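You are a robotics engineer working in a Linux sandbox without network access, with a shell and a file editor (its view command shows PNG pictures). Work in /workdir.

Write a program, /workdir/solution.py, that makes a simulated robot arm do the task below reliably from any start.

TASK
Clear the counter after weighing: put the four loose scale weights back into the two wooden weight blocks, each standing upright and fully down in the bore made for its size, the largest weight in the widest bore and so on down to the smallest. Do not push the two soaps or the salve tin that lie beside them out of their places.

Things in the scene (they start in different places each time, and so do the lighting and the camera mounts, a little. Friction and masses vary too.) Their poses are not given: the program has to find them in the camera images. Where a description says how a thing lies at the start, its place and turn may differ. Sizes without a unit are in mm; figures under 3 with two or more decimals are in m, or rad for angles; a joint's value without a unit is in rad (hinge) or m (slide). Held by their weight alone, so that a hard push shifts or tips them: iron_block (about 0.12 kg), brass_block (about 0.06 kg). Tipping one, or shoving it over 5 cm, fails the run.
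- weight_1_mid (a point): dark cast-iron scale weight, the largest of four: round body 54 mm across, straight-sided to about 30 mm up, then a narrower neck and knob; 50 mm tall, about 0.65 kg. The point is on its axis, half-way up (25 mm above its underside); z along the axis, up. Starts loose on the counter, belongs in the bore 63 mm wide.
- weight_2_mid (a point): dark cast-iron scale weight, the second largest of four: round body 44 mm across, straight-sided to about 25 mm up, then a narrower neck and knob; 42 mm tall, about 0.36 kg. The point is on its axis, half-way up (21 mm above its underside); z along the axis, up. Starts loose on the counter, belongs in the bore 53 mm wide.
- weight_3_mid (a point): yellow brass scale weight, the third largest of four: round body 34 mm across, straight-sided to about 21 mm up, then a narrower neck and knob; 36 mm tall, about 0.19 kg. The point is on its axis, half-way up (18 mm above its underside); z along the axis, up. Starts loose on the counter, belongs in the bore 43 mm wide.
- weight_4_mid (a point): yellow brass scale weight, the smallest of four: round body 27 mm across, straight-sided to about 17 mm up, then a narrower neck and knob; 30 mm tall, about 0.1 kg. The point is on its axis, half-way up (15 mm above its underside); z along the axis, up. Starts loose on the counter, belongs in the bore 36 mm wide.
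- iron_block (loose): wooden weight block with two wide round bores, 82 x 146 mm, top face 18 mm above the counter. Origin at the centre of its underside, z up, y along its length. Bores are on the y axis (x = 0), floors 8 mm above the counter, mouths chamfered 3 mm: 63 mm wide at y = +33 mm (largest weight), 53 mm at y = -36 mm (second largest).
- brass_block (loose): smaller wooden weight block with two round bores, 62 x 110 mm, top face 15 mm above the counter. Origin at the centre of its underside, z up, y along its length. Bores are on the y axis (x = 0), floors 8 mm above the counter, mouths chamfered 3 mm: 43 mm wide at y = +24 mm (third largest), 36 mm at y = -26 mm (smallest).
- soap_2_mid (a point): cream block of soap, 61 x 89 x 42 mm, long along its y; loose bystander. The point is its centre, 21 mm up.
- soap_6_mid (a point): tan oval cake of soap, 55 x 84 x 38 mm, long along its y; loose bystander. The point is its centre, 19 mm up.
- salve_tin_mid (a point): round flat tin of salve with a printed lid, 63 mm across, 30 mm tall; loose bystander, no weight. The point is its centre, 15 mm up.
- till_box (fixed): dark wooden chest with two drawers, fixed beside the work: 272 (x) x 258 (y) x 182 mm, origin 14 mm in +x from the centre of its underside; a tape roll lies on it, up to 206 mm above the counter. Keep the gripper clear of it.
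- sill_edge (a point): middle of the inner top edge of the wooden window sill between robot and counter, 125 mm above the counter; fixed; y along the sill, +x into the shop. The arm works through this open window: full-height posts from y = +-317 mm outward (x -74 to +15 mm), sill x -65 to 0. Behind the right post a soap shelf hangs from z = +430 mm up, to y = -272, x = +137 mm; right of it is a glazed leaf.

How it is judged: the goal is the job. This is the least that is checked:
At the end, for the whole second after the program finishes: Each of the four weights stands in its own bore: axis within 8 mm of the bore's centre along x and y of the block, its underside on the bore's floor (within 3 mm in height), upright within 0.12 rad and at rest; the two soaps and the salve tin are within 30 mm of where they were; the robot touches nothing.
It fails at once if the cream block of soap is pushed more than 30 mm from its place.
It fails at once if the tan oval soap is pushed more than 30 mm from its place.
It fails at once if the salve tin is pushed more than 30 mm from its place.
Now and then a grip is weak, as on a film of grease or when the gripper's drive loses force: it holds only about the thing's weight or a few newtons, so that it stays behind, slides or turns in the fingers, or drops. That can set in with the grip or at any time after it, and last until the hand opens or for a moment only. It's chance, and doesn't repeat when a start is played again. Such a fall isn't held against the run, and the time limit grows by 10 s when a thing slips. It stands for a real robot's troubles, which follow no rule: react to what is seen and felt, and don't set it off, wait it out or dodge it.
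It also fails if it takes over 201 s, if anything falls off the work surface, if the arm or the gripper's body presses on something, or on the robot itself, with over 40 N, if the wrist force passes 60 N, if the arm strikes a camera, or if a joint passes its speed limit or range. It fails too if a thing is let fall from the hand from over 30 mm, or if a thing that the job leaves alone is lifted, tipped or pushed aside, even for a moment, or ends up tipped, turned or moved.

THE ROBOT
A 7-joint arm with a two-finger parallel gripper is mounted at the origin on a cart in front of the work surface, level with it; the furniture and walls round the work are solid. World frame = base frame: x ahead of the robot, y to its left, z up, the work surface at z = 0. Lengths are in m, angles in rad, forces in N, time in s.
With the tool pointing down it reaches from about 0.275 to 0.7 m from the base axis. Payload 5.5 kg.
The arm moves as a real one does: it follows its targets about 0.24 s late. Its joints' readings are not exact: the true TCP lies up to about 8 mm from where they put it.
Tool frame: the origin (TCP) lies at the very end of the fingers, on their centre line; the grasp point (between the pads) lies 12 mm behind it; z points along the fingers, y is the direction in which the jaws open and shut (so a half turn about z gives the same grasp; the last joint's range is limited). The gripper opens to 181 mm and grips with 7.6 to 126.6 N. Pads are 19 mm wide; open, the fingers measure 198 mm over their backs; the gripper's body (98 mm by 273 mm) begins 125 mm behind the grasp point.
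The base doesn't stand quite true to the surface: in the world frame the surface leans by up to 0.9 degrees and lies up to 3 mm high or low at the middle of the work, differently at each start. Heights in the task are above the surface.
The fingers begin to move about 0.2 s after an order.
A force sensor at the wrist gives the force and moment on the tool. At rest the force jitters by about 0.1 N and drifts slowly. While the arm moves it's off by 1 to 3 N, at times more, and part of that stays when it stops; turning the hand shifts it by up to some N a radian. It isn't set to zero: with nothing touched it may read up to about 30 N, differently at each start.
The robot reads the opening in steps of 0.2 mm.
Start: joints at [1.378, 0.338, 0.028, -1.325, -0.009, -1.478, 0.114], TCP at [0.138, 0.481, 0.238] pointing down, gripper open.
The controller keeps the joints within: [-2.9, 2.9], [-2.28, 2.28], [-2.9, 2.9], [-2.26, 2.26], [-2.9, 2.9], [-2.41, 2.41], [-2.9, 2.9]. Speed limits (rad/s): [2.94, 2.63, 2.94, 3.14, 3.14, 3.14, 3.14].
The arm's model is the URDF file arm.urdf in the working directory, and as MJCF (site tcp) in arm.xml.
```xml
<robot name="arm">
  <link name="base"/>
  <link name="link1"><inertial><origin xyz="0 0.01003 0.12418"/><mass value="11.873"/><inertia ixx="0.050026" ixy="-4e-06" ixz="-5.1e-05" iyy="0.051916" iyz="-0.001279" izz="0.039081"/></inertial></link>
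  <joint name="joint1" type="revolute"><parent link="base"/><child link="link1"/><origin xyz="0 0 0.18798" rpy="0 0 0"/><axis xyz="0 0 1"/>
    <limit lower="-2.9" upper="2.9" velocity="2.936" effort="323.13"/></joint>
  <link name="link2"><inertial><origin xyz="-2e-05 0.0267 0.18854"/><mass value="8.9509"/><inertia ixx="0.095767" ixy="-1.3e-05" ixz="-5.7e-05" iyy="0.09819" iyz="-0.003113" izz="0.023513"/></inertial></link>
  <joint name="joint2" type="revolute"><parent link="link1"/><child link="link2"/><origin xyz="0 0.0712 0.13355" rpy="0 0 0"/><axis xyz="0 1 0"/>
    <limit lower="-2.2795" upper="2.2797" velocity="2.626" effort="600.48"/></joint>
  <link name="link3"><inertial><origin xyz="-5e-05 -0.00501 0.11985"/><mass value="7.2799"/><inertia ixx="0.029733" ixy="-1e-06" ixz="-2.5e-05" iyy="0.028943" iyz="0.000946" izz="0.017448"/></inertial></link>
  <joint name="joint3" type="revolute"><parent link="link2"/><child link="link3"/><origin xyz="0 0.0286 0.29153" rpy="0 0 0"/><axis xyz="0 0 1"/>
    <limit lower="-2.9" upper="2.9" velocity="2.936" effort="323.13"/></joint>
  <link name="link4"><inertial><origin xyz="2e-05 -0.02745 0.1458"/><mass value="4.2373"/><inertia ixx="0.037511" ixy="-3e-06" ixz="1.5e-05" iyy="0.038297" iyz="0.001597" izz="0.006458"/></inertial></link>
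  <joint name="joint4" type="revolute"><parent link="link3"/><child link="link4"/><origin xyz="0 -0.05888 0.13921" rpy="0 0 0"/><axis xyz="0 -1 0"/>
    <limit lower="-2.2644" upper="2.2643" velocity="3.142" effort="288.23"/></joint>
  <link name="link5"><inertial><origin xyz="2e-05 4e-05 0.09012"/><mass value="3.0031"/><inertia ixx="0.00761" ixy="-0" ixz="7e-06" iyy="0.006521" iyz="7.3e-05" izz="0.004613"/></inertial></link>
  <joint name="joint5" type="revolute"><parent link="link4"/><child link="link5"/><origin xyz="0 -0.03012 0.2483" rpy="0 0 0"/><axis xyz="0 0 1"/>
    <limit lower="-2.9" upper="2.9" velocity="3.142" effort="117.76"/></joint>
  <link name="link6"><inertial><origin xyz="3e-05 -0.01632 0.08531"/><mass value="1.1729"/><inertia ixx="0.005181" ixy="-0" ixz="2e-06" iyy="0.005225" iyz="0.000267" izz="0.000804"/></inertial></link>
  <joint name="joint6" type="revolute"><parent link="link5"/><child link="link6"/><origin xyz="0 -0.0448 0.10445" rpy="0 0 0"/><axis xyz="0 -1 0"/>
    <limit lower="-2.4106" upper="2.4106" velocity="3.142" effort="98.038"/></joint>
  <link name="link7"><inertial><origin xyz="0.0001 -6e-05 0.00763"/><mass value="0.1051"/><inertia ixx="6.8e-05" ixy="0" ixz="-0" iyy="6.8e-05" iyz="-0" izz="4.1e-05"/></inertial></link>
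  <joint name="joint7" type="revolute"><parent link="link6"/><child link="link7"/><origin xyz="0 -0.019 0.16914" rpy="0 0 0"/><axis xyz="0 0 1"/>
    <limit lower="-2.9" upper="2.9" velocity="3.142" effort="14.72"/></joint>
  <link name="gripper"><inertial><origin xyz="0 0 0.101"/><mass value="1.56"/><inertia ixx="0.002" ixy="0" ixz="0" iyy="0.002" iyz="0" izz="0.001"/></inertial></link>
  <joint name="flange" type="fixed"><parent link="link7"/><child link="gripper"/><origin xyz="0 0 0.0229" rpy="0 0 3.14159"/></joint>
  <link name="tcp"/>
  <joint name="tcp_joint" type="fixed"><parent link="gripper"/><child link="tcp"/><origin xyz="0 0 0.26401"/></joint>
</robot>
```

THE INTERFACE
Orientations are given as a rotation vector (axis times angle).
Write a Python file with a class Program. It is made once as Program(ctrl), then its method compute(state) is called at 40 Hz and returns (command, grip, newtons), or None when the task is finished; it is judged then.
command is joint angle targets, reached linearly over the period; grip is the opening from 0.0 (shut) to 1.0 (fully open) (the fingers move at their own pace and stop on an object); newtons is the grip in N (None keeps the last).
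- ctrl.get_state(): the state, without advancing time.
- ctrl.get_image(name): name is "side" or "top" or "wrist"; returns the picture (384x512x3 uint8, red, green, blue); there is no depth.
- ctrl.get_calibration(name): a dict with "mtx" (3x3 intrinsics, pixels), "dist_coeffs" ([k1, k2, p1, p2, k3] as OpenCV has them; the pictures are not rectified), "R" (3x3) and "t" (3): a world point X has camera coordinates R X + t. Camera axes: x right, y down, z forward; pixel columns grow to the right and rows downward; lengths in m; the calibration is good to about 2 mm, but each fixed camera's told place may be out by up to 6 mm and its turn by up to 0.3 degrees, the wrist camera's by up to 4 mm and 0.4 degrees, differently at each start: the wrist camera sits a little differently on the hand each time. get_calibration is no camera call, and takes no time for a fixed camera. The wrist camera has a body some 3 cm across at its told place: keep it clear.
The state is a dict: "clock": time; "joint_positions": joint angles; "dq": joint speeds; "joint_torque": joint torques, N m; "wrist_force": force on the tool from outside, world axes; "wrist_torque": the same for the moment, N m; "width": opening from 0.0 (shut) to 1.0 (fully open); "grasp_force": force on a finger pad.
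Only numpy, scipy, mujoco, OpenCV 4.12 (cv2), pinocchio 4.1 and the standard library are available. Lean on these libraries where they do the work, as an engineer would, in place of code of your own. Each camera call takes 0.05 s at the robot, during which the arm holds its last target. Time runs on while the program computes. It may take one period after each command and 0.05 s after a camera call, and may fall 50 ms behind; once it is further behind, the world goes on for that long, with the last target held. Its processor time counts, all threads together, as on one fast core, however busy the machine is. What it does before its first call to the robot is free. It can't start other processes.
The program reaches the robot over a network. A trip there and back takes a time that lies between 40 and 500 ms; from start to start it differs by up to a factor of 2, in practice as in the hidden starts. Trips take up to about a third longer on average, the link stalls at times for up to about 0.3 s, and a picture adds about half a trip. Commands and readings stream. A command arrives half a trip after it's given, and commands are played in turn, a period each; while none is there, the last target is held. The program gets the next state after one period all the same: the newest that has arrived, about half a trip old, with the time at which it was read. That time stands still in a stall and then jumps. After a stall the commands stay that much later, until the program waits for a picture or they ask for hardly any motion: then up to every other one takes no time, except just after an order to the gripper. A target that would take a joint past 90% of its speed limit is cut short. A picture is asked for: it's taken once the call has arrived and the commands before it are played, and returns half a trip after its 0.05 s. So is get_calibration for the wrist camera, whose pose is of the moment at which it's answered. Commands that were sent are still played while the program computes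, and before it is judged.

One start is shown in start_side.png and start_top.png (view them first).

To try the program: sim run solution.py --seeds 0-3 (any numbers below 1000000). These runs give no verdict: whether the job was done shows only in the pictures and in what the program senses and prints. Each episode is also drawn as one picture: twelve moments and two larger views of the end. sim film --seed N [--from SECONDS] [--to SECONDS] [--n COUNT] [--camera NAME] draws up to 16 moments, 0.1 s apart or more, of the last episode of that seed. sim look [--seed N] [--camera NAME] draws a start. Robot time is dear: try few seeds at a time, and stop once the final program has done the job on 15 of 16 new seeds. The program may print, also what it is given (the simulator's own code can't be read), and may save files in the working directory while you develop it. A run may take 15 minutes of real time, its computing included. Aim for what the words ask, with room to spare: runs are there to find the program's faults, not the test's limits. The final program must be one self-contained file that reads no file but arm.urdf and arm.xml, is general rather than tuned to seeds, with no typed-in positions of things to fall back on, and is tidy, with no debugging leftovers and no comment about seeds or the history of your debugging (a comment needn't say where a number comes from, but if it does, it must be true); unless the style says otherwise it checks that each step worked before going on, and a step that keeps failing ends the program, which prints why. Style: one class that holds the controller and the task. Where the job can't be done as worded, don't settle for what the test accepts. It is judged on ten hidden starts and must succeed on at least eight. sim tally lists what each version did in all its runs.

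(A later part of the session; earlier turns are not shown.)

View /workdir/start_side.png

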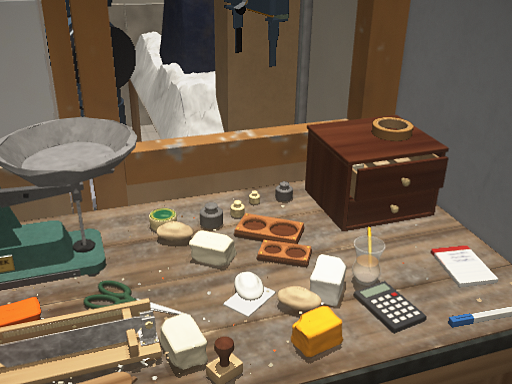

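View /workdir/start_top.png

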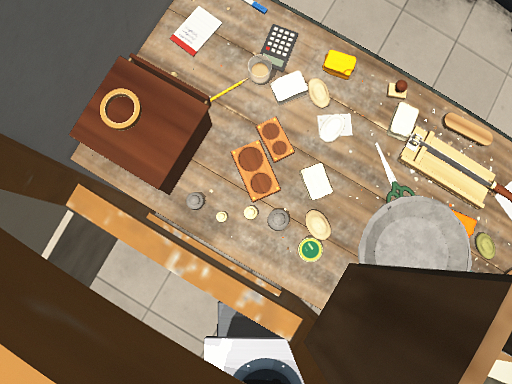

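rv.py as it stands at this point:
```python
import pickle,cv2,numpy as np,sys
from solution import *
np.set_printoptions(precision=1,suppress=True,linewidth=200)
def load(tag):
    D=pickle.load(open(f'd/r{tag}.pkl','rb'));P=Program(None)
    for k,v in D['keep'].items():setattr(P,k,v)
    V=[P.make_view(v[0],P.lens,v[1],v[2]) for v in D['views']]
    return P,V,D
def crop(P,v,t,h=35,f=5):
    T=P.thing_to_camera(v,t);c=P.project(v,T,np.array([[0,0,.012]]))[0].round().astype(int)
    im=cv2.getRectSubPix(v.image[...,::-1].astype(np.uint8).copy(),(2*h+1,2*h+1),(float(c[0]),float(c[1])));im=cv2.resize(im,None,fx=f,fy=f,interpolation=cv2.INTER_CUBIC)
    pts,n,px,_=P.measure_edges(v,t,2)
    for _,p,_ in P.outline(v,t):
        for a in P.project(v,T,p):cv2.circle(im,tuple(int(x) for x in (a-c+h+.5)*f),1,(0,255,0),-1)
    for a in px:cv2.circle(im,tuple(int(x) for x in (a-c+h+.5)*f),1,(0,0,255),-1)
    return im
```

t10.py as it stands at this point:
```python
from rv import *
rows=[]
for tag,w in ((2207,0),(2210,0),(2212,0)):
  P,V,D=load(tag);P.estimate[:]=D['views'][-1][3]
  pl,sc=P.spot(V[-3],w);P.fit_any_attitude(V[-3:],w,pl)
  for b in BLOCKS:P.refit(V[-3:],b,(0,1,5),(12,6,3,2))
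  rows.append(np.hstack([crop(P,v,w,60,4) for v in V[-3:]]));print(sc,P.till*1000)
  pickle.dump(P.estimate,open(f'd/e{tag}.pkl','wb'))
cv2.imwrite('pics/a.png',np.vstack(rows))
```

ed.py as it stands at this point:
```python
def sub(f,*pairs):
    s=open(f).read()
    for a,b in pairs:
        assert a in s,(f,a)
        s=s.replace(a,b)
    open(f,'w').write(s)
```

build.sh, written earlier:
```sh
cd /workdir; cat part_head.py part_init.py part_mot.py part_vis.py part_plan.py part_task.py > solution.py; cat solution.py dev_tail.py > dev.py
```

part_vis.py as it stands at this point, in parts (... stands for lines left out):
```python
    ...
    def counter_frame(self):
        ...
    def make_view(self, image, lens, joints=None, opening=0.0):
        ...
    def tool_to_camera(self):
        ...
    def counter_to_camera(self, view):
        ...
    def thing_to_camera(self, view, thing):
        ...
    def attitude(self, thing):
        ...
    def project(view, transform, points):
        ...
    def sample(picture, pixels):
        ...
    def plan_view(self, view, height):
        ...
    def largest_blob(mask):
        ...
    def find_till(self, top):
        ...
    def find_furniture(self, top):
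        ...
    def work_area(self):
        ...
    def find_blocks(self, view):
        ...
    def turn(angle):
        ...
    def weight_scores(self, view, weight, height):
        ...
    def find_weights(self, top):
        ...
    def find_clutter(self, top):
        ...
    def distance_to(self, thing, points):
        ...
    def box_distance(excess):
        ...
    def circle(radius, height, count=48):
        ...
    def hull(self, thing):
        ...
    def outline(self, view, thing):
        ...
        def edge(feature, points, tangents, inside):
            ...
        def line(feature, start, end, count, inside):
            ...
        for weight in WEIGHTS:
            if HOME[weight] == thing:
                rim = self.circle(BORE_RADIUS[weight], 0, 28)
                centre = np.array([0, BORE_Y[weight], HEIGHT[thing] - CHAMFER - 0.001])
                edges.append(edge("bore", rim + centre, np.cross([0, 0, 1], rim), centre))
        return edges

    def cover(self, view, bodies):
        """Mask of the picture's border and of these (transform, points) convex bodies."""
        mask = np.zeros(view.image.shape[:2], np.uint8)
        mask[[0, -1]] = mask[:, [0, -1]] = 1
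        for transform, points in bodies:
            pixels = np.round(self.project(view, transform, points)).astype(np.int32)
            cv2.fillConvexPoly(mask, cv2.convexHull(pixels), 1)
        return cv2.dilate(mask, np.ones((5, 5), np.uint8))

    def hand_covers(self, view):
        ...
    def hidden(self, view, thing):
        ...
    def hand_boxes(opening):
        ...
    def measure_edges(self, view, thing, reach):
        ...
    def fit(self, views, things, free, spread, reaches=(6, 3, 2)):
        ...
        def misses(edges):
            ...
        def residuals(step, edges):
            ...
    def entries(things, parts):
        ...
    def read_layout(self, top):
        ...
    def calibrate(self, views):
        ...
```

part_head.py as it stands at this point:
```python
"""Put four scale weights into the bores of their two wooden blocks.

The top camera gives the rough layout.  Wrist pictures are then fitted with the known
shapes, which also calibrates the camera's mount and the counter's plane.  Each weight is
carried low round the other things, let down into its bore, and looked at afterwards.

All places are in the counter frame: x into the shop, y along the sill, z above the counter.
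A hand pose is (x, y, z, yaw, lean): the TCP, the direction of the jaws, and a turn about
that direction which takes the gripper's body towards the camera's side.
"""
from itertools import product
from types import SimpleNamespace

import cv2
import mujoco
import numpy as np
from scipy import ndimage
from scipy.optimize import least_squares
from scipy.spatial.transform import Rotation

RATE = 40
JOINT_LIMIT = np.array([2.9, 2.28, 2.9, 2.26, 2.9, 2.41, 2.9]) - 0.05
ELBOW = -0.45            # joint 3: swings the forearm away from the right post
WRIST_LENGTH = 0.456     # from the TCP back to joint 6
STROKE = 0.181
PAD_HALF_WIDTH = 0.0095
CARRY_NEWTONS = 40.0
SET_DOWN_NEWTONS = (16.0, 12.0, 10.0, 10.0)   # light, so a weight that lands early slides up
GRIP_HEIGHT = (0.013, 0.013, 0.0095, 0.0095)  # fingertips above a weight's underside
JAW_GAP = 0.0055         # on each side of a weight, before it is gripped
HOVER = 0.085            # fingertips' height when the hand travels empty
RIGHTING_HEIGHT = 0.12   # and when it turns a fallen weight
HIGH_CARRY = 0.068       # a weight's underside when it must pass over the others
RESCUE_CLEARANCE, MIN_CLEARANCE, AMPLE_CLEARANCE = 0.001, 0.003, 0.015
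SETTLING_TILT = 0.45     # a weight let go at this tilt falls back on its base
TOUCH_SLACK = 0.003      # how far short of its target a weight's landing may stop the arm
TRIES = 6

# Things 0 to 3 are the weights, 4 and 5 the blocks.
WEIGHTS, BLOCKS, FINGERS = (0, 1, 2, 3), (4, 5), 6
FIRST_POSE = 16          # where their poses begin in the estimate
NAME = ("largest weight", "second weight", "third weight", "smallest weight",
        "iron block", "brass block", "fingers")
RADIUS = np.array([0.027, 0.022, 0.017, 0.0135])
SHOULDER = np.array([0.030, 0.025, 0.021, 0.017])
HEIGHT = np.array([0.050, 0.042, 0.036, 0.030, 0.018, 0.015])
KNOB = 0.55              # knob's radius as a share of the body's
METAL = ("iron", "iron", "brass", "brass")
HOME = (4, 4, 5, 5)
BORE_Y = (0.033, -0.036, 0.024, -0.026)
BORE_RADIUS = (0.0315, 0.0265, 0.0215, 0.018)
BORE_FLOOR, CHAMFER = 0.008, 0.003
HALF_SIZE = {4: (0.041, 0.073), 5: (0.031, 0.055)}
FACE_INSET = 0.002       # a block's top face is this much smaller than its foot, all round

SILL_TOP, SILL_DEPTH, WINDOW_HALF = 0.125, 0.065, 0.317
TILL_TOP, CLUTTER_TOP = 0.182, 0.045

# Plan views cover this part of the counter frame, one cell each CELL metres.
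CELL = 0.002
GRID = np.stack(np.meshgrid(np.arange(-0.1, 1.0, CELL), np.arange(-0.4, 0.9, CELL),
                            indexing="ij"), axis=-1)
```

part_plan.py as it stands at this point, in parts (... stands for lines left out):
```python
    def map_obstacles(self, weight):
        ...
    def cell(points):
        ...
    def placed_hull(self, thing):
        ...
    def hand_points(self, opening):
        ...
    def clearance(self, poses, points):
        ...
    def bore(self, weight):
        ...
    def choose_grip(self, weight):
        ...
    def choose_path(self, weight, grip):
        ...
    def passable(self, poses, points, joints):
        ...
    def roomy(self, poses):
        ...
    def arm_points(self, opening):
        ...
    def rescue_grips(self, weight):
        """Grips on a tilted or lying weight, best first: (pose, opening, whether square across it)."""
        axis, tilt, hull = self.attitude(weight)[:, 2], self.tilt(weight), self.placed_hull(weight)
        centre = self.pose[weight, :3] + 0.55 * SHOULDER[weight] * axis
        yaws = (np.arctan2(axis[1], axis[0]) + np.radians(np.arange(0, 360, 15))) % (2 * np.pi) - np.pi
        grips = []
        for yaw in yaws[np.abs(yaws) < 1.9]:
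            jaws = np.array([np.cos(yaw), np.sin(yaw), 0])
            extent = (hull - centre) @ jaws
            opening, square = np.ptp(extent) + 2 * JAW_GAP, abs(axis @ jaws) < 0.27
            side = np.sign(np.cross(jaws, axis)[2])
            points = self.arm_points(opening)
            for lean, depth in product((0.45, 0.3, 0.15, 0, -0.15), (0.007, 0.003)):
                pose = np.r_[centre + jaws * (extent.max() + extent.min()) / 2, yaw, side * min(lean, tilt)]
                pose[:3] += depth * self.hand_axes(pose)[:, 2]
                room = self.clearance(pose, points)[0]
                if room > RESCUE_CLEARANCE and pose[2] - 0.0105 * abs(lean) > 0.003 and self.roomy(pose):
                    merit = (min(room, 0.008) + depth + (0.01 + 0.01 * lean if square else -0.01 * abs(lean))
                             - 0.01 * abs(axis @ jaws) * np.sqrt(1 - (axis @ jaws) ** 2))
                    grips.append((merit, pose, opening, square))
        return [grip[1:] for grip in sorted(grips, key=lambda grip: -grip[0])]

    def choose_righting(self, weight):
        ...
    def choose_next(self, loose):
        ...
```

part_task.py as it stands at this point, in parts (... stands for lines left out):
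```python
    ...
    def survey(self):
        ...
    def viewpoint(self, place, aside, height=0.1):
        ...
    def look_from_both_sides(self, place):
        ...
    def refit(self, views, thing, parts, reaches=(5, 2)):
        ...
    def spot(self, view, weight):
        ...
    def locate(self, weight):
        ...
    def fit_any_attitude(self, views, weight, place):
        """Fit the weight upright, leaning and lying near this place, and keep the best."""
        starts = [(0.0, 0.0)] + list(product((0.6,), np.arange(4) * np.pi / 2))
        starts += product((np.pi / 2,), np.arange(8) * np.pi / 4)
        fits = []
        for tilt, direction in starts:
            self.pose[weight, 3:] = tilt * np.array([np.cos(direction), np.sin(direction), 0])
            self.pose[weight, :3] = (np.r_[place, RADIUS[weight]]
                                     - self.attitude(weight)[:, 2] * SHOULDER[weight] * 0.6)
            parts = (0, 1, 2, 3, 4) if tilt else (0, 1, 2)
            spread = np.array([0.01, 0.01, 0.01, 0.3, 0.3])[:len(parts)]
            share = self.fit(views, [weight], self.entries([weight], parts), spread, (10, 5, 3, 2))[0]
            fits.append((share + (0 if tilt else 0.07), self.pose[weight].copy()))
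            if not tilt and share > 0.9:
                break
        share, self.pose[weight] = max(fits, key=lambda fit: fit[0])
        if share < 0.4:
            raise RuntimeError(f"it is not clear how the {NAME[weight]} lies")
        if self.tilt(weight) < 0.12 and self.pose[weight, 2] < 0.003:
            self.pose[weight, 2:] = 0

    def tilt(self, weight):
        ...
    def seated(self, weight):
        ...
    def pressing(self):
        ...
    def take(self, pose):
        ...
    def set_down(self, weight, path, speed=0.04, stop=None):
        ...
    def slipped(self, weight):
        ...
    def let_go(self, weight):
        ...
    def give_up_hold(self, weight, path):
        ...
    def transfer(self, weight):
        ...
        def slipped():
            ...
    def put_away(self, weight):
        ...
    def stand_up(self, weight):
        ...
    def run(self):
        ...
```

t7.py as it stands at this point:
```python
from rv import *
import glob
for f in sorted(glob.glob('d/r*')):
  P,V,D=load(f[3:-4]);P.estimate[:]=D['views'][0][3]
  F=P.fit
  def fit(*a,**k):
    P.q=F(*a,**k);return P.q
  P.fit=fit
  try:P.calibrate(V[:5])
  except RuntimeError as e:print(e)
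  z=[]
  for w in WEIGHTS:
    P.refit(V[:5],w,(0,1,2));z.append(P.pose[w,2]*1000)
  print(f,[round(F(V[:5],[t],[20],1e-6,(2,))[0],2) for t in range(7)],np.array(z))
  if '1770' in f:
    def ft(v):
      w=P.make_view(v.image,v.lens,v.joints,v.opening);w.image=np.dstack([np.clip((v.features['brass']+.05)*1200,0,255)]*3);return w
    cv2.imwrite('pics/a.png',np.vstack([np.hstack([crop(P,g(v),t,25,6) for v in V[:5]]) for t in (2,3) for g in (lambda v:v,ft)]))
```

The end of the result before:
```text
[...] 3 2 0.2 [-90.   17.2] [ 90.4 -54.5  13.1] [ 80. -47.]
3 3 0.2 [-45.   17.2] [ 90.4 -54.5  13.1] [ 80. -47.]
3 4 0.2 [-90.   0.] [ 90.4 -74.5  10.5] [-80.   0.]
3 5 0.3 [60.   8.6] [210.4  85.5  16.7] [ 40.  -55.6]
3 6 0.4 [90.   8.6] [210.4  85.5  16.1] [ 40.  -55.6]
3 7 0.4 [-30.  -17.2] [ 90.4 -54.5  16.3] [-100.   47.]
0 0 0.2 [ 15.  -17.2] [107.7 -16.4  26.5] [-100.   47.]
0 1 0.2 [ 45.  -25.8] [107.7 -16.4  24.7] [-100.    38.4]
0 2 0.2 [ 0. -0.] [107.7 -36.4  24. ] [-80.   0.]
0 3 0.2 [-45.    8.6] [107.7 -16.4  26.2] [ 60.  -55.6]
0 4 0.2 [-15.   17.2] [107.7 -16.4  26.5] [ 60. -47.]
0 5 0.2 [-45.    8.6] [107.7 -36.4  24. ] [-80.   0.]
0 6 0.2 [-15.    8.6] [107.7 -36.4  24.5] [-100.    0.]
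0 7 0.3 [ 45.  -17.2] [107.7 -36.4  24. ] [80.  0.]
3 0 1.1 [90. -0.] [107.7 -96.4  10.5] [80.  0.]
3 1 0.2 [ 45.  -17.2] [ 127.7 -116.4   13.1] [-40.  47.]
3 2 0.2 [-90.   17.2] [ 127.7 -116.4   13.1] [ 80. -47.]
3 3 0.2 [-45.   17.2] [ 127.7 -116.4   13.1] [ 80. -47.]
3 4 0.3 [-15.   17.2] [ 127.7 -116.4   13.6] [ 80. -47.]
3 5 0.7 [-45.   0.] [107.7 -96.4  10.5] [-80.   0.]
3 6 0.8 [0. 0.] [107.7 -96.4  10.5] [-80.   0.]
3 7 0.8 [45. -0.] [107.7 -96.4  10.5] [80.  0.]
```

```bash
cd /workdir; sim run drop.py --seeds 14,7,9
```

```text
seed 14: ran (125.36 s, 8.45 s of it while the program computed)
  peaks (forces smoothed over 0.04 s; joint_speed as a share of its limit): {'wrist_N': 38.55, 'joint_speed': 0.33}
  printed:
      17.1 cal [ 99.   99.5  92.   84.7  88.3  89.4 100. ] [ 0.7  0.7  1.8 -3.  -0.7 -0.8  5.2 -6.8  2.5]
      28.1 TEST DROP 0 edge [ 544.7  433.    38.3    0.  -140. ]
    The largest weight was dropped for a test; looking for it.
      38.0   refit 4 True 85 [ 4.7 -1.6  0. ] 
      38.0   LOCATED 0 [ 550.5  434.7   11.  -236.1 -465.7    0. ] tilt 30.0 bore [605.7 428.6   8. ]
    The largest weight is tilted; standing it up.
      38.0 right [ 543.6  438.9   22.4   54.5 -150. ] [340.  400.   29.6   0.    0. ]
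      59.4   LOCATED 0 [346.2 393.1   0.    0.    0.    0. ] tilt 0.0 bore [605.2 428.1   8. ]
      59.4 plan 0 tip 14.3 yaw/lean [15. -8.] room [13.2 16.8] z 82 len 262
      76.3 plan 1 tip 13.0 yaw/lean [7.5 0. ] room [14.6 18. ] z 45 len 173
      91.7 plan 2 tip 9.5 yaw/lean [0. 0.] room [20.5 15. ] z 40 len 99
     112.8 TEST DROP 3 rim [445.9 258.   33.5   0.    0. ]
    The smallest weight was dropped for a test; looking for it.
     122.8   LOCATED 3 [ 450.9  263.6   14.8 -899.1 1035.2    0. ] tilt 79.0 bore [458.4 270.4   8. ]
    The smallest weight is tilted; standing it up.
    Stopped: there is no room to stand the smallest weight up
     122.8 tag 2335
seed 7: ran (127.19 s, 11.56 s of it while the program computed)
  peaks (forces smoothed over 0.04 s; joint_speed as a share of its limit): {'wrist_N': 9.2, 'joint_speed': 0.52}
  printed:
      17.3 cal [ 99.   95.7  93.9  99.   86.4  91.8 100. ] [-1.4  3.   2.  -7.3  2.5 -3.9 16.   1.2  2.9]
      27.0 TEST DROP 0 edge [496.  309.3  37.    0.    0. ]
    The largest weight was dropped for a test; looking for it.
      37.0   refit 5 True 92 [-0.2  3.9  0. ] 
      37.0   LOCATED 0 [495.4 271.3   0.    0.    0.    0. ] tilt 0.0 bore [616.  398.8   8. ]
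      37.0 plan 0 tip 13.0 yaw/lean [45.  0.] room [11.  14.8] z 81 len 291
      41.0   refit 0 False 42 [0. 0. 0.] [-120.7 -127.5   -8. ]
    The largest weight was not where it had been seen; looking for it.
      49.2   LOCATED 0 [495.4 271.3   0.    0.    0.    0. ] tilt 0.0 bore [616.1 398.7   8. ]
      49.2 plan 0 tip 13.0 yaw/lean [45.  0.] room [11.  14.8] z 81 len 291
      53.0   refit 0 False 45 [0. 0. 0.] [-120.7 -127.4   -8. ]
    The largest weight was not where it had been seen; looking for it.
      61.1   LOCATED 0 [495.3 271.4   0.    0.    0.    0. ] tilt 0.0 bore [616.  398.8   8. ]
      61.1 plan 0 tip 13.0 yaw/lean [45.  0.] room [12.6 14.8] z 81 len 291
      65.3   refit 0 False 42 [0. 0. 0.] [-120.7 -127.4   -8. ]
    The largest weight was not where it had been seen; looking for it.
      73.2   LOCATED 0 [ 506.6  290.7   25.7 1465.6 -915.     0. ] tilt 99.0 bore [616.  398.8   8. ]
    The largest weight is tilted; standing it up.
      73.2 right [494.1 273.3  16.1 750.9  -0. ] [ 380.   300.    25.8 1396.3    0. ]
      95.5   LOCATED 0 [ 380.2  324.8   26.6 1715.3  184.9    0. ] tilt 99.0 bore [616.  398.7   8. ]
    The largest weight is tilted; standing it up.
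      95.5 right [ 381.7  310.7   17.3  107.4 -300. ] [  360.    280.     26.2 -1745.3   975.2]
     125.5   LOCATED 0 [369.2 278.1   0.    0.    0.    0. ] tilt 0.0 bore [616.1 398.7   8. ]
    Stopped: the largest weight is not in its bore after 6 tries
     125.5 tag 2336
seed 9: ran (156.87 s, 9.75 s of it while the program computed)
  peaks (forces smoothed over 0.04 s; joint_speed as a share of its limit): {'wrist_N': 17.25, 'joint_speed': 0.35}
  printed:
      15.6 cal [ 92.5  97.   90.   89.4  87.7  98.  100. ] [-0.  -0.9  2.5  2.4 -1.4  0.7 -9.4  6.5  0.6]
      23.9 TEST DROP 0 edge [432.7 392.1  37.    0.    0. ]
    The largest weight was dropped for a test; looking for it.
      33.1   refit 5 True 95 [ 2.2 -0.7  0. ] 
      33.1   LOCATED 0 [ 425.7  395.2    7.   -58.2 -338.3    0. ] tilt 20.0 bore [584.2 419.2   8. ]
    The largest weight is tilted; standing it up.
      33.1 right [420.6 396.2  19.5  91.3   0. ] [380.  400.   25.2   0.    0. ]
      52.7   LOCATED 0 [382.9 398.9   0.    0.    0.    0. ] tilt 0.0 bore [584.2 419.2   8. ]
      52.7 plan 0 tip 13.0 yaw/lean [0. 0.] room [17.  13.6] z 53 len 203
      77.4 TEST DROP 1 rim [541.1 346.1  37.    0.    0. ]
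    The second weight was dropped for a test; looking for it.
      86.4   LOCATED 1 [ 545.1  350.3   13.4 -169.9  300.4    0. ] tilt 20.0 bore [554.6 357.2   8. ]
    The second weight is tilted; standing it up.
      86.4 right [ 549.   352.7   19.3 -532.5    0. ] [ 400.   420.    14.1 -349.1 -301.8]
     108.5   refit 4 True 86 [-1.7 -1.3  0. ] 
     108.5   LOCATED 1 [397.8 418.6   0.    0.    0.    0. ] tilt 0.0 bore [552.5 356.    8. ]
     108.5 plan 1 tip 13.0 yaw/lean [0. 0.] room [13.6 18. ] z 45 len 169
     122.3   refit 1 True 95 [ 0.7 -2.3  0. ] [ 0.7 -2.3  0. ]
     122.3 plan 2 tip 12.5 yaw/lean [0. 0.] room [23.9 15. ] z 42 len 208
     136.9 plan 3 tip 9.5 yaw/lean [15.  0.] room [17.8  9.5] z 40 len 78
    All four weights stand in their bores.
     155.3 tag 2338
seed 7 drawn, picture: /workdir/pics/film_56_7.png
seed 9 drawn, picture: /workdir/pics/film_56_9.png
seed 14 drawn, picture: /workdir/pics/film_56_14.png
3 run
```

```bash
cd /workdir; cat > t10.py <<'E'
from rv import *
import time
rows=[]
for tag,w,t in ((2335,3,122.8),(2336,0,37.0),(2336,0,49.2),(2338,1,86.4)):
  P,V,D=load(tag);k=max(i for i,v in enumerate(D['views']) if v[4]<=t+.1);P.estimate[:]=D['views'][k][3];W=V[k-2:k+1]
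  F=P.fit;Q=[]
  def fit(*a,**k):
    q=F(*a,**k);Q.append((int(q[0]*100),int(np.degrees(P.tilt(w)))));return q
  P.fit=fit;t=time.process_time()
  pl,sc=P.spot(W[0],w);P.fit_any_attitude(W,w,pl);print(time.process_time()-t,pl,sc,Q,P.pose[w]*1000)
  rows.append(np.hstack([crop(P,v,w,45,4) for v in W]))
cv2.imwrite('pics/a.png',np.vstack(rows))
P,V,D=load(2335);L=D['log']
for r in L[::5]:
  if 41<r[0]<51: print(r[:6].round(1),(r[8]*1000).round(1),r[11:])
E
OMP_NUM_THREADS=1 python t10.py
```

View /workdir/pics/a.png

```text
1.08337303 [0.5 0.3] 0.40449515 [(45, 0), (44, 64), (46, 9), (40, 52), (53, 27), (44, 113), (30, 92), (31, 58), (79, 78), (45, 57), (36, 80), (40, 48), (24, 73)] [ 450.9  263.6   14.8 -899.1 1035.2    0. ]
1.0421671240000001 [0.5 0.3] 0.71863973 [(43, 0), (39, 25), (28, 21), (31, 20), (42, 10), (25, 81), (33, 63), (33, 93), (45, 86), (39, 77), (40, 89), (18, 85), (45, 95)] [495.4 271.3   0.    0.    0.    0. ]
1.0219434010000001 [0.5 0.3] 0.71026796 [(45, 0), (43, 34), (35, 18), (28, 20), (46, 7), (34, 80), (27, 59), (25, 92), (42, 81), (38, 94), (34, 89), (21, 74), (33, 79)] [495.4 271.3   0.    0.    0.    0. ]
1.0251567030000004 [0.6 0.4] 0.74387985 [(59, 0), (80, 10), (100, 19), (100, 19), (55, 47), (43, 80), (51, 126), (43, 58), (48, 56), (47, 64), (27, 68), (50, 85), (47, 95)] [ 545.1  350.3   13.4 -169.9  300.4    0. ]
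[41.1 72.4  0.   5.5  4.1 -2. ] 120.0 [72.4 40. ]
[41.2 72.4  0.   4.8  3.7 -2.7] 118.3 [72.4 40. ]
[41.3 72.4  0.   4.9  4.  -2.2] 113.2 [72.4 40. ]
[41.5 72.4  0.   4.6  4.  -2.4] 105.2 [72.4 40. ]
[41.6 72.4  0.   4.6  3.5 -2.1] 94.8 [72.4 40. ]
[41.7 72.4  0.   4.7  3.4 -2.1] 82.8 [72.4 40. ]
[41.8 72.4  0.   4.6  3.7 -1.7] 69.9 [72.4 40. ]
[42.  72.4  0.   4.9  3.9 -2.3] 57.1 [72.4 40. ]
[42.1 72.4  0.   4.3  3.9 -1.5] 45.3 [72.4 40. ]
[42.2 72.4  0.   4.9  3.4 -2.4] 35.3 [72.4 40. ]
[42.3 72.4  0.   5.   3.2 -1.7] 27.9 [72.4 40. ]
[42.5 72.4  0.   4.6  3.9 -2.2] 23.5 [72.4 40. ]
[42.6 72.4  0.   4.8  4.1 -2. ] 22.4 [72.4 40. ]
[42.7 72.4  0.   4.7  3.5 -2.2] 22.4 [72.4 40. ]
[42.8 72.4  0.   5.1  3.3 -2.6] 22.4 [72.4 40. ]
[43.  72.4  0.   4.8  3.5 -2.3] 22.4 [72.4 40. ]
[43.1 72.4  0.   4.9  3.8 -2.5] 22.4 [72.4 40. ]
[43.2 72.4  0.   4.7  3.6 -2.2] 22.4 [72.4 40. ]
[43.3 72.4  0.   4.8  3.5 -2.2] 22.4 [ 0. 40.]
[43.5 72.4  0.   4.9  3.7 -2. ] 22.4 [ 0. 40.]
[43.6 72.4  0.   4.9  3.7 -2. ] 22.4 [ 0. 40.]
[43.7 72.4  0.   4.8  3.7 -2.1] 22.4 [ 0. 40.]
[43.8 72.4  0.   4.8  3.6 -2.2] 22.4 [ 0. 40.]
[44.  60.5  0.   4.9  3.6 -2.1] 22.4 [ 0. 40.]
[44.1 58.3 39.1  4.6  4.7 -2. ] 24.9 [ 0. 40.]
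[44.2 58.3 39.1  4.6  4.5 -2. ] 32.1 [ 0. 40.]
[44.4 58.3 39.1  4.4  4.6 -2. ] 43.3 [ 0. 40.]
[44.5 58.3 39.1  4.5  4.7 -2. ] 57.3 [ 0. 40.]
[44.6 58.3 39.1  4.4  4.7 -2.2] 72.8 [ 0. 40.]
[44.7 58.3 39.   7.1  3.1 -3.6] 88.0 [ 0. 40.]
[ 44.8  58.3  38.8   3.3   3.1 -10.9] 101.6 [ 0. 40.]
[45.  58.3 38.9  3.4  4.4 -8.4] 112.1 [ 0. 40.]
[45.1 58.3 38.9  5.   3.9 -7.5] 118.4 [ 0. 40.]
[ 45.2  58.3  38.8   4.6   3.7 -10.2] 120.0 [ 0. 40.]
[45.3 58.3 38.8  4.8  3.6 -9.7] 120.0 [ 0. 40.]
[45.5 58.3 38.9  4.9  3.5 -9.1] 120.0 [ 0. 40.]
[45.6 58.3 38.9  4.5  4.  -8.7] 120.0 [ 0. 40.]
[45.7 58.3 38.9  5.2  3.6 -9. ] 120.0 [ 0. 40.]
[45.8 58.3 38.9  5.2  4.1 -8.1] 120.0 [ 0. 40.]
[46.  58.3 38.9  4.8  4.  -8.8] 120.0 [ 0. 40.]
[46.1 58.3 38.9  4.7  3.8 -9.3] 120.0 [ 0. 40.]
[46.2 58.3 38.9  5.1  3.8 -9.5] 120.0 [ 0. 40.]
[46.3 58.3 38.9  4.9  3.8 -9.4] 120.0 [ 0. 40.]
[46.4 58.3 38.9  4.9  3.6 -9.3] 120.0 [ 0. 40.]
[46.6 58.3 38.8  5.   4.  -9.5] 120.0 [ 0. 40.]
[46.7 58.3 38.8  6.1  3.3 -9.2] 120.0 [ 0. 40.]
[46.8 58.3 38.8  6.7  2.5 -9. ] 120.0 [ 0. 40.]
[46.9 58.3 38.8  5.6  2.9 -9.8] 120.0 [ 0. 40.]
[ 47.1  58.3  38.8   5.8   3.4 -10.2] 120.0 [ 0. 40.]
[47.2 58.3 38.8  4.7  3.9 -8.8] 120.0 [ 0. 40.]
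[47.3 58.3 38.8  4.9  3.  -8.8] 120.0 [ 0. 40.]
[47.5 58.3 38.9  5.2  3.9 -9.5] 120.0 [ 0. 40.]
[47.6 58.3 38.9  4.1  3.4 -9.2] 120.0 [ 0. 40.]
[47.7 58.3 38.9  4.   3.6 -9.2] 120.0 [ 0. 40.]
[47.8 58.3 38.9  3.6  3.8 -8.6] 118.8 [ 0. 16.]
[47.9 58.3 38.9  3.7  4.  -8.9] 115.3 [ 0. 16.]
[48.1 58.6 15.1  5.   3.2 -9.6] 109.6 [ 0. 16.]
[48.2 58.8 15.4  4.7  3.5 -9.2] 102.0 [ 0. 16.]
[48.3 58.8 15.4  4.9  3.7 -9.2] 93.0 [ 0. 16.]
[48.4 58.8 15.4  4.6  3.5 -9. ] 83.1 [ 0. 16.]
[48.6 58.8 15.4  5.   3.4 -8.3] 72.7 [ 0. 16.]
[48.7 58.8 15.4  4.7  3.3 -8.5] 62.4 [ 0. 16.]
[48.8 58.8 15.4  4.4  3.9 -8.1] 52.8 [ 0. 16.]
[49.  58.8 15.4  4.8  3.2 -8.6] 44.3 [ 0. 16.]
[49.1 58.8 15.4  4.9  3.5 -9.7] 37.5 [ 0. 16.]
[49.2 58.8 15.4  4.5  3.5 -9.3] 32.6 [ 0. 16.]
[49.4 58.8 15.4  5.   3.5 -9.3] 30.0 [ 0. 16.]
[49.4 58.8 15.4  4.8  3.9 -9.1] 29.6 [ 0. 16.]
[49.6 58.8 15.4  5.1  4.1 -9.5] 29.6 [ 0. 16.]
[49.7 58.8 15.4  4.9  3.4 -9.3] 29.6 [ 0. 16.]
[49.8 58.8 15.4  4.8  3.6 -9.4] 29.6 [ 0. 16.]
[50.  58.8 15.4  4.8  3.6 -9.5] 29.6 [ 0. 16.]
[50.1 58.8 15.4  5.   3.5 -9.1] 29.6 [ 0. 16.]
[50.2 58.8 15.4  4.7  3.8 -9.3] 29.6 [72.4 16. ]
[50.3 58.8 15.4  4.8  3.5 -9.1] 29.6 [72.4 16. ]
[50.4 58.8 15.4  4.8  3.6 -9.2] 29.6 [72.4 16. ]
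[50.6 58.8 15.4  4.6  3.5 -9.2] 29.6 [72.4 16. ]
[50.7 62.4  0.   4.9  3.5 -1.7] 29.6 [72.4 16. ]
[50.8 71.5  0.   4.6  3.6 -2.1] 30.3 [72.4 16. ]
[51.  72.4  0.   4.6  3.6 -2.1] 37.8 [72.4 16. ]
```

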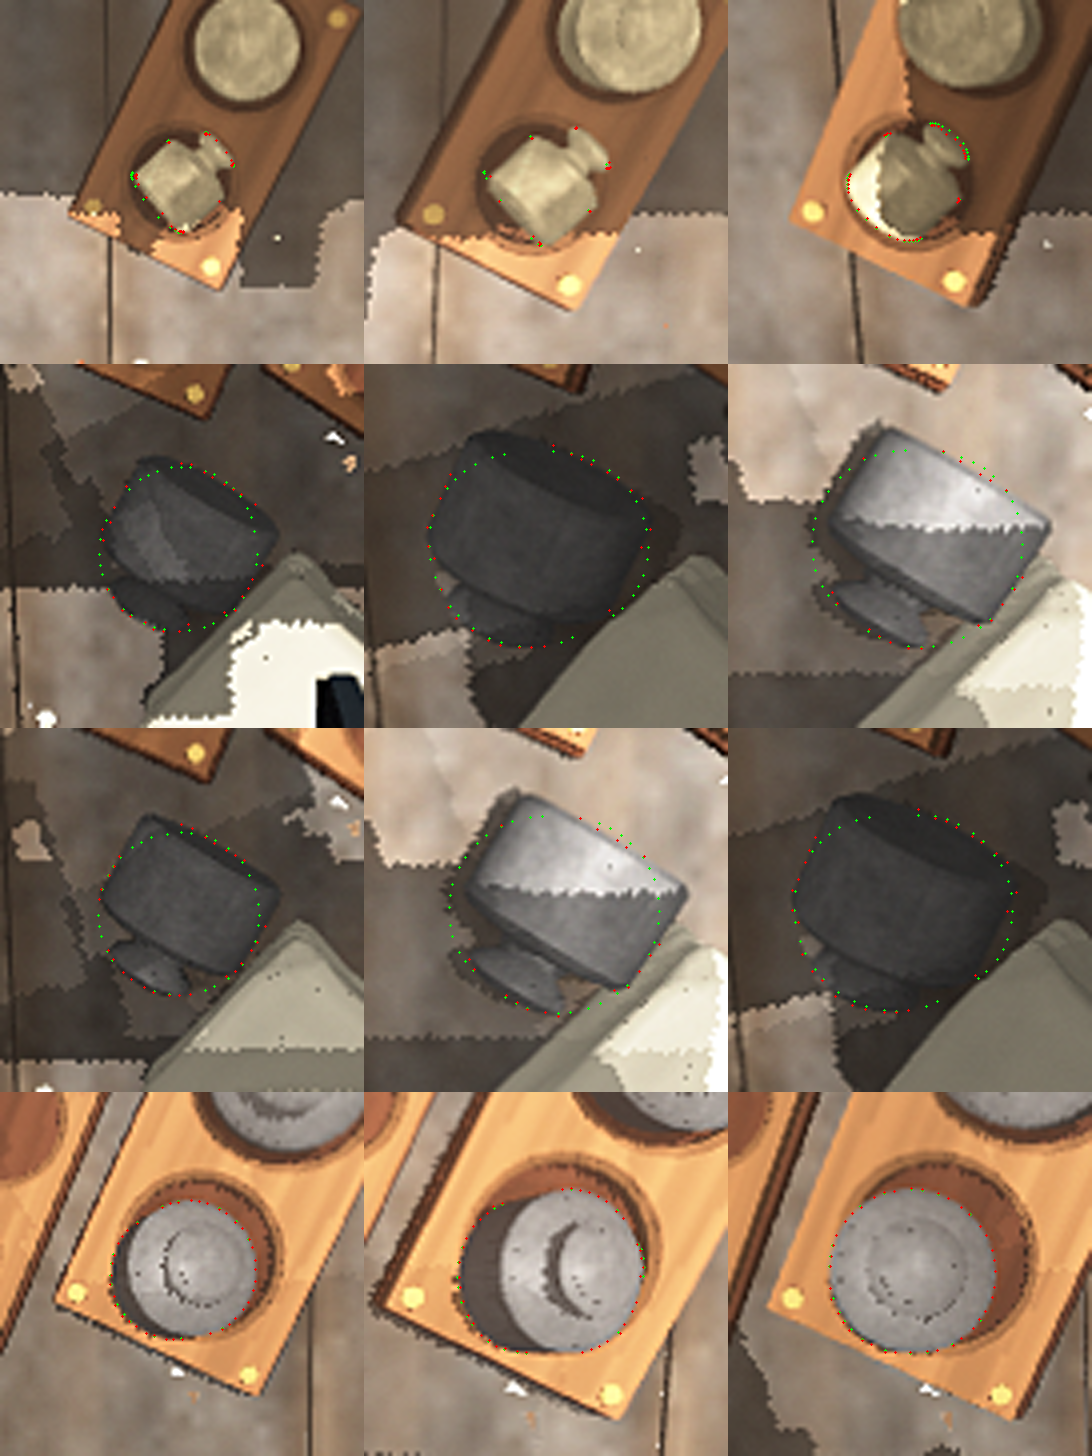

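```bash
cd /workdir; python - <<'E'
from ed import sub
s=open('part_vis.py').read()
i=s.index("    def hull(");j=s.index("    def cover(")
s=s[:i]+'''    def parts(self, thing):
        """The thing's convex parts, as points in its own frame."""
        if thing in BLOCKS:
            x, y = HALF_SIZE[thing]
            foot = list(product((-x, x), (-y, y), (0,)))
            x, y = x - FACE_INSET, y - FACE_INSET
            return [np.array(foot + list(product((-x, x), (-y, y), (HEIGHT[thing],))))]
        radius, shoulder = RADIUS[thing], SHOULDER[thing]
        body = ((radius - 0.0012, 0), (radius, 0.001), (radius, shoulder - 0.0005),
                (radius - 0.0015, shoulder + 0.001))
        knob = np.multiply(KNOB, (radius, HEIGHT[thing]))
        return [np.vstack([self.circle(*ring) for ring in profile]) for profile in (body, knob)]

    def hull(self, thing):
        return np.vstack(self.parts(thing))

    def silhouette(self, view, thing, spacing):
        """Points about `spacing` metres apart round the thing's silhouette, and their normals."""
        transform, rims = self.thing_to_camera(view, thing), []
        for points in self.parts(thing):
            pixels = self.project(view, transform, points).astype(np.float32)
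            ring = cv2.convexHull(pixels, returnPoints=False).ravel()
            rims.append((points[np.r_[ring, ring[0]]], pixels[np.r_[ring, ring[0]]]))
        found = []
        for points, pixels in rims:
            sides = np.diff(pixels, axis=0)
            length = np.r_[0, np.cumsum(np.linalg.norm(sides, axis=1))]
            step = spacing * view.lens["mtx"][0, 0] / max(transform[1][2], 0.1)
            for at in np.interp(np.arange(step / 2, length[-1], step), length, np.arange(len(length))):
                side, share = int(at), at % 1
                pixel = pixels[side] + share * sides[side]
                if all(other is pixels or cv2.pointPolygonTest(other, pixel.tolist(), True) < -1
                       or (other is not rims[0][1] and cv2.pointPolygonTest(other, pixel.tolist(), False) < 0)
                       for _, other in rims):
                    found.append([*(points[side] + share * (points[side + 1] - points[side])),
                                  *(sides[side, ::-1] * [1, -1] / np.linalg.norm(sides[side]))])
        found = np.array(found)
        return found[:, :3], found[:, 3:]

    def outline(self, view, thing):
        """The thing's edges in this view: (feature that is high inside, points, outward normals)."""
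        transform = self.thing_to_camera(view, thing)

        def edge(feature, points, tangents, inside):
            pixels = self.project(view, transform, points)
            along = self.project(view, transform, points + 0.01 * tangents) - pixels
            normals = along[:, ::-1] * [1, -1] / np.linalg.norm(along, axis=1, keepdims=True)
            side = np.sum(normals * (pixels - self.project(view, transform, np.array(inside))), axis=1)
            return feature, points, normals * np.sign(side)[:, None]

        if thing in WEIGHTS:
            return [(METAL[thing], *self.silhouette(view, thing, RADIUS[thing] / 6))]
        if thing in BLOCKS:
            edges = [("wood", *self.silhouette(view, thing, 0.007))]
            for weight in WEIGHTS:
                if HOME[weight] == thing:
                    rim = self.circle(BORE_RADIUS[weight], 0, 28)
                    centre = np.array([0, BORE_Y[weight], HEIGHT[thing] - BORE_LIP])
                    edges.append(edge("bore", rim + centre, np.cross([0, 0, 1], rim), centre))
            return edges
        edges, x = [], PAD_HALF_WIDTH
        for y in (-view.opening / 2, view.opening / 2):
            tip = np.linspace((-0.65 * x, y, 0), (0.65 * x, y, 0), 10)
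            far_side = np.linspace((-x, y, -0.005), (-x, y, -0.055), 12)
            edges += [edge("dark", line, line[1] - line[0], (0, y, -0.03)) for line in (tip, far_side)]
        return edges

'''+s[j:]
s=s.replace('''                if all(other is pixels or cv2.pointPolygonTest(other, pixel.tolist(), True) < -1
                       or (other is not rims[0][1] and cv2.pointPolygonTest(other, pixel.tolist(), False) < 0)
                       for _, other in rims):''','''                if all(other is pixels or cv2.pointPolygonTest(other, pixel.tolist(), False) < 0
                       for _, other in rims):''')
s=s.replace("        found = np.array(found)\n","        found = np.array(found or [[0, 0, 0, 1, 0]], float)\n")
open('part_vis.py','w').write(s)
sub('part_head.py',("KNOB = 0.55              # knob's radius as a share of the body's","KNOB = ((0.35, 0.8), (0.57, 0.87), (0.57, 0.91), (0.3, 0.985))   # shares of radius and height"),
("BORE_FLOOR, CHAMFER = 0.008, 0.003","BORE_FLOOR = 0.008\nBORE_LIP = 0.004         # depth at which a bore's dark wall is seen to begin"))
sub('part_plan.py',("(0.007, 0.003))","(0.007, 0.003, 0, -0.002))"))
sub('part_task.py',("product((np.pi / 2,), np.arange(8) * np.pi / 4)","product((1.6,), np.arange(12) * np.pi / 6)"),("if not tilt and share > 0.9:","if share > 0.9:"))
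E
sh build.sh; sed -i '/^for r in L/,$d' t10.py; cat >> t10.py <<'E'
k=np.argmax(L[:,5]);print(L[k-12:k+12:2].round(3))
E
sed -i 's/precision=1/precision=2/' rv.py; OMP_NUM_THREADS=1 python t10.py; sed -i '/if .1770/,$d; s/for f in sorted(glob.glob(.d.r\*.))/for f in sorted(glob.glob("d\/r*"))[:10]/; s/  z=\[\]/  z=[];print(P.estimate[6:9]*1000)/; s/round(F(V\[:5\],\[t\],\[20\],1e-6,(2,))\[0\],2)/int(100*F(V[:5],[t],[20],1e-6,(2,))[0])/' t7.py; python t7.py
```

View /workdir/pics/a.png

```text
1.6197177019999998 [0.46 0.27] 0.40449515 [(49, 0), (48, 41), (46, 24), (69, 67), (54, 31), (36, 115), (28, 78), (36, 125), (30, 92), (75, 95), (72, 95), (32, 66), (24, 78), (26, 76), (30, 109), (28, 112), (35, 121)] [  451.49   263.16    21.73 -1134.42  1219.02     0.  ]
1.575950969 [0.5  0.27] 0.71863973 [(46, 0), (36, 41), (23, 24), (30, 25), (45, 11), (55, 106), (11, 96), (30, 92), (18, 83), (30, 83), (25, 87), (24, 77), (16, 89), (28, 91), (18, 95), (27, 105), (80, 97)] [ 506.87  291.     28.57 1478.18 -858.48    0.  ]
1.561119491 [0.5  0.27] 0.71026796 [(42, 0), (36, 45), (30, 41), (34, 42), (44, 8), (71, 102), (17, 104), (31, 91), (24, 82), (23, 83), (32, 52), (22, 76), (20, 102), (30, 92), (15, 93), (18, 94), (77, 98)] [ 506.83  290.96   28.35 1486.27 -861.53    0.  ]
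0.3639089200000001 [0.55 0.35] 0.74387985 [(64, 0), (76, 11), (99, 20)] [ 545.06  350.41   14.   -169.75  313.21    0.  ]
[[73.5  52.31 16.11 -1.26  2.64 19.2   0.61  0.43  0.02  0.26 -0.14 65.   16.  ]
 [73.54 52.31 16.17 -1.86  3.13 25.38  0.61  0.43  0.02  0.26 -0.14 65.   16.  ]
 [73.6  52.31 16.26 -3.07  1.93 31.21  0.61  0.43  0.02  0.26 -0.14 65.   16.  ]
 [73.65 52.31 16.26 -3.61  1.89 32.6   0.61  0.43  0.02  0.26 -0.14 65.   16.  ]
 [73.72 52.31 16.27 -4.28  2.05 34.42  0.61  0.43  0.02  0.26 -0.14 65.   16.  ]
 [73.78 52.31 16.27 -4.42  2.05 34.7   0.61  0.43  0.02  0.26 -0.14 65.   16.  ]
 [73.83 52.31 16.28 -4.73  2.24 35.65  0.61  0.43  0.02  0.26 -0.14 65.   16.  ]
 [73.88 52.31 16.26 -4.33  2.43 32.66  0.61  0.43  0.02  0.26 -0.14 65.   16.  ]
 [73.92 52.31 16.27 -4.34  2.62 34.37  0.61  0.43  0.02  0.26 -0.14 65.   16.  ]
 [73.97 55.85  0.    5.84  3.7  -2.36  0.61  0.43  0.02  0.26 -0.14 65.   16.  ]
 [74.02 61.06  0.    4.91  3.52 -3.19  0.61  0.43  0.02  0.26 -0.14 65.   16.  ]
 [74.07 63.67  0.    4.96  3.57 -2.97  0.61  0.43  0.02  0.26 -0.14 65.   16.  ]]
[19.79 -5.63 -1.07]
d/r1689.pkl [98, 100, 95, 98, 87, 90, 100] [-0.15  0.55  0.25  0.13]
[-8.8   9.5   4.85]
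d/r1690.pkl [100, 95, 99, 93, 91, 97, 100] [ 0.22  0.31 -0.04  0.24]
[14.55 13.51 -0.51]
d/r1691.pkl [94, 98, 92, 96, 88, 90, 99] [ 0.42 -0.11 -0.11  0.45]
[18.17  7.83  1.92]
d/r1769.pkl [100, 98, 88, 96, 86, 94, 99] [-0.26  0.04  0.96  0.69]
[7.78 8.43 3.81]
d/r1770.pkl [98, 98, 98, 96, 85, 95, 100] [0.09 0.19 0.21 0.33]
[-0.5  13.55  3.46]
d/r1771.pkl [99, 98, 94, 97, 88, 87, 100] [-0.13  0.27  0.73  0.14]
[8.01 9.07 3.94]
d/r1947.pkl [99, 98, 97, 96, 86, 95, 100] [0.08 0.3  0.27 0.31]
[13.02  3.99  2.79]
d/r1948.pkl [99, 94, 92, 95, 87, 92, 100] [ 0.27  0.33  0.32 -0.07]
[-9.37  9.65  0.5 ]
d/r1952.pkl [93, 95, 93, 88, 89, 96, 100] [ 0.17  0.07 -0.38  0.87]
[ 6.15 -1.73  2.38]
d/r1953.pkl [98, 100, 90, 83, 88, 88, 100] [-0.23  0.15  0.86  0.14]
```

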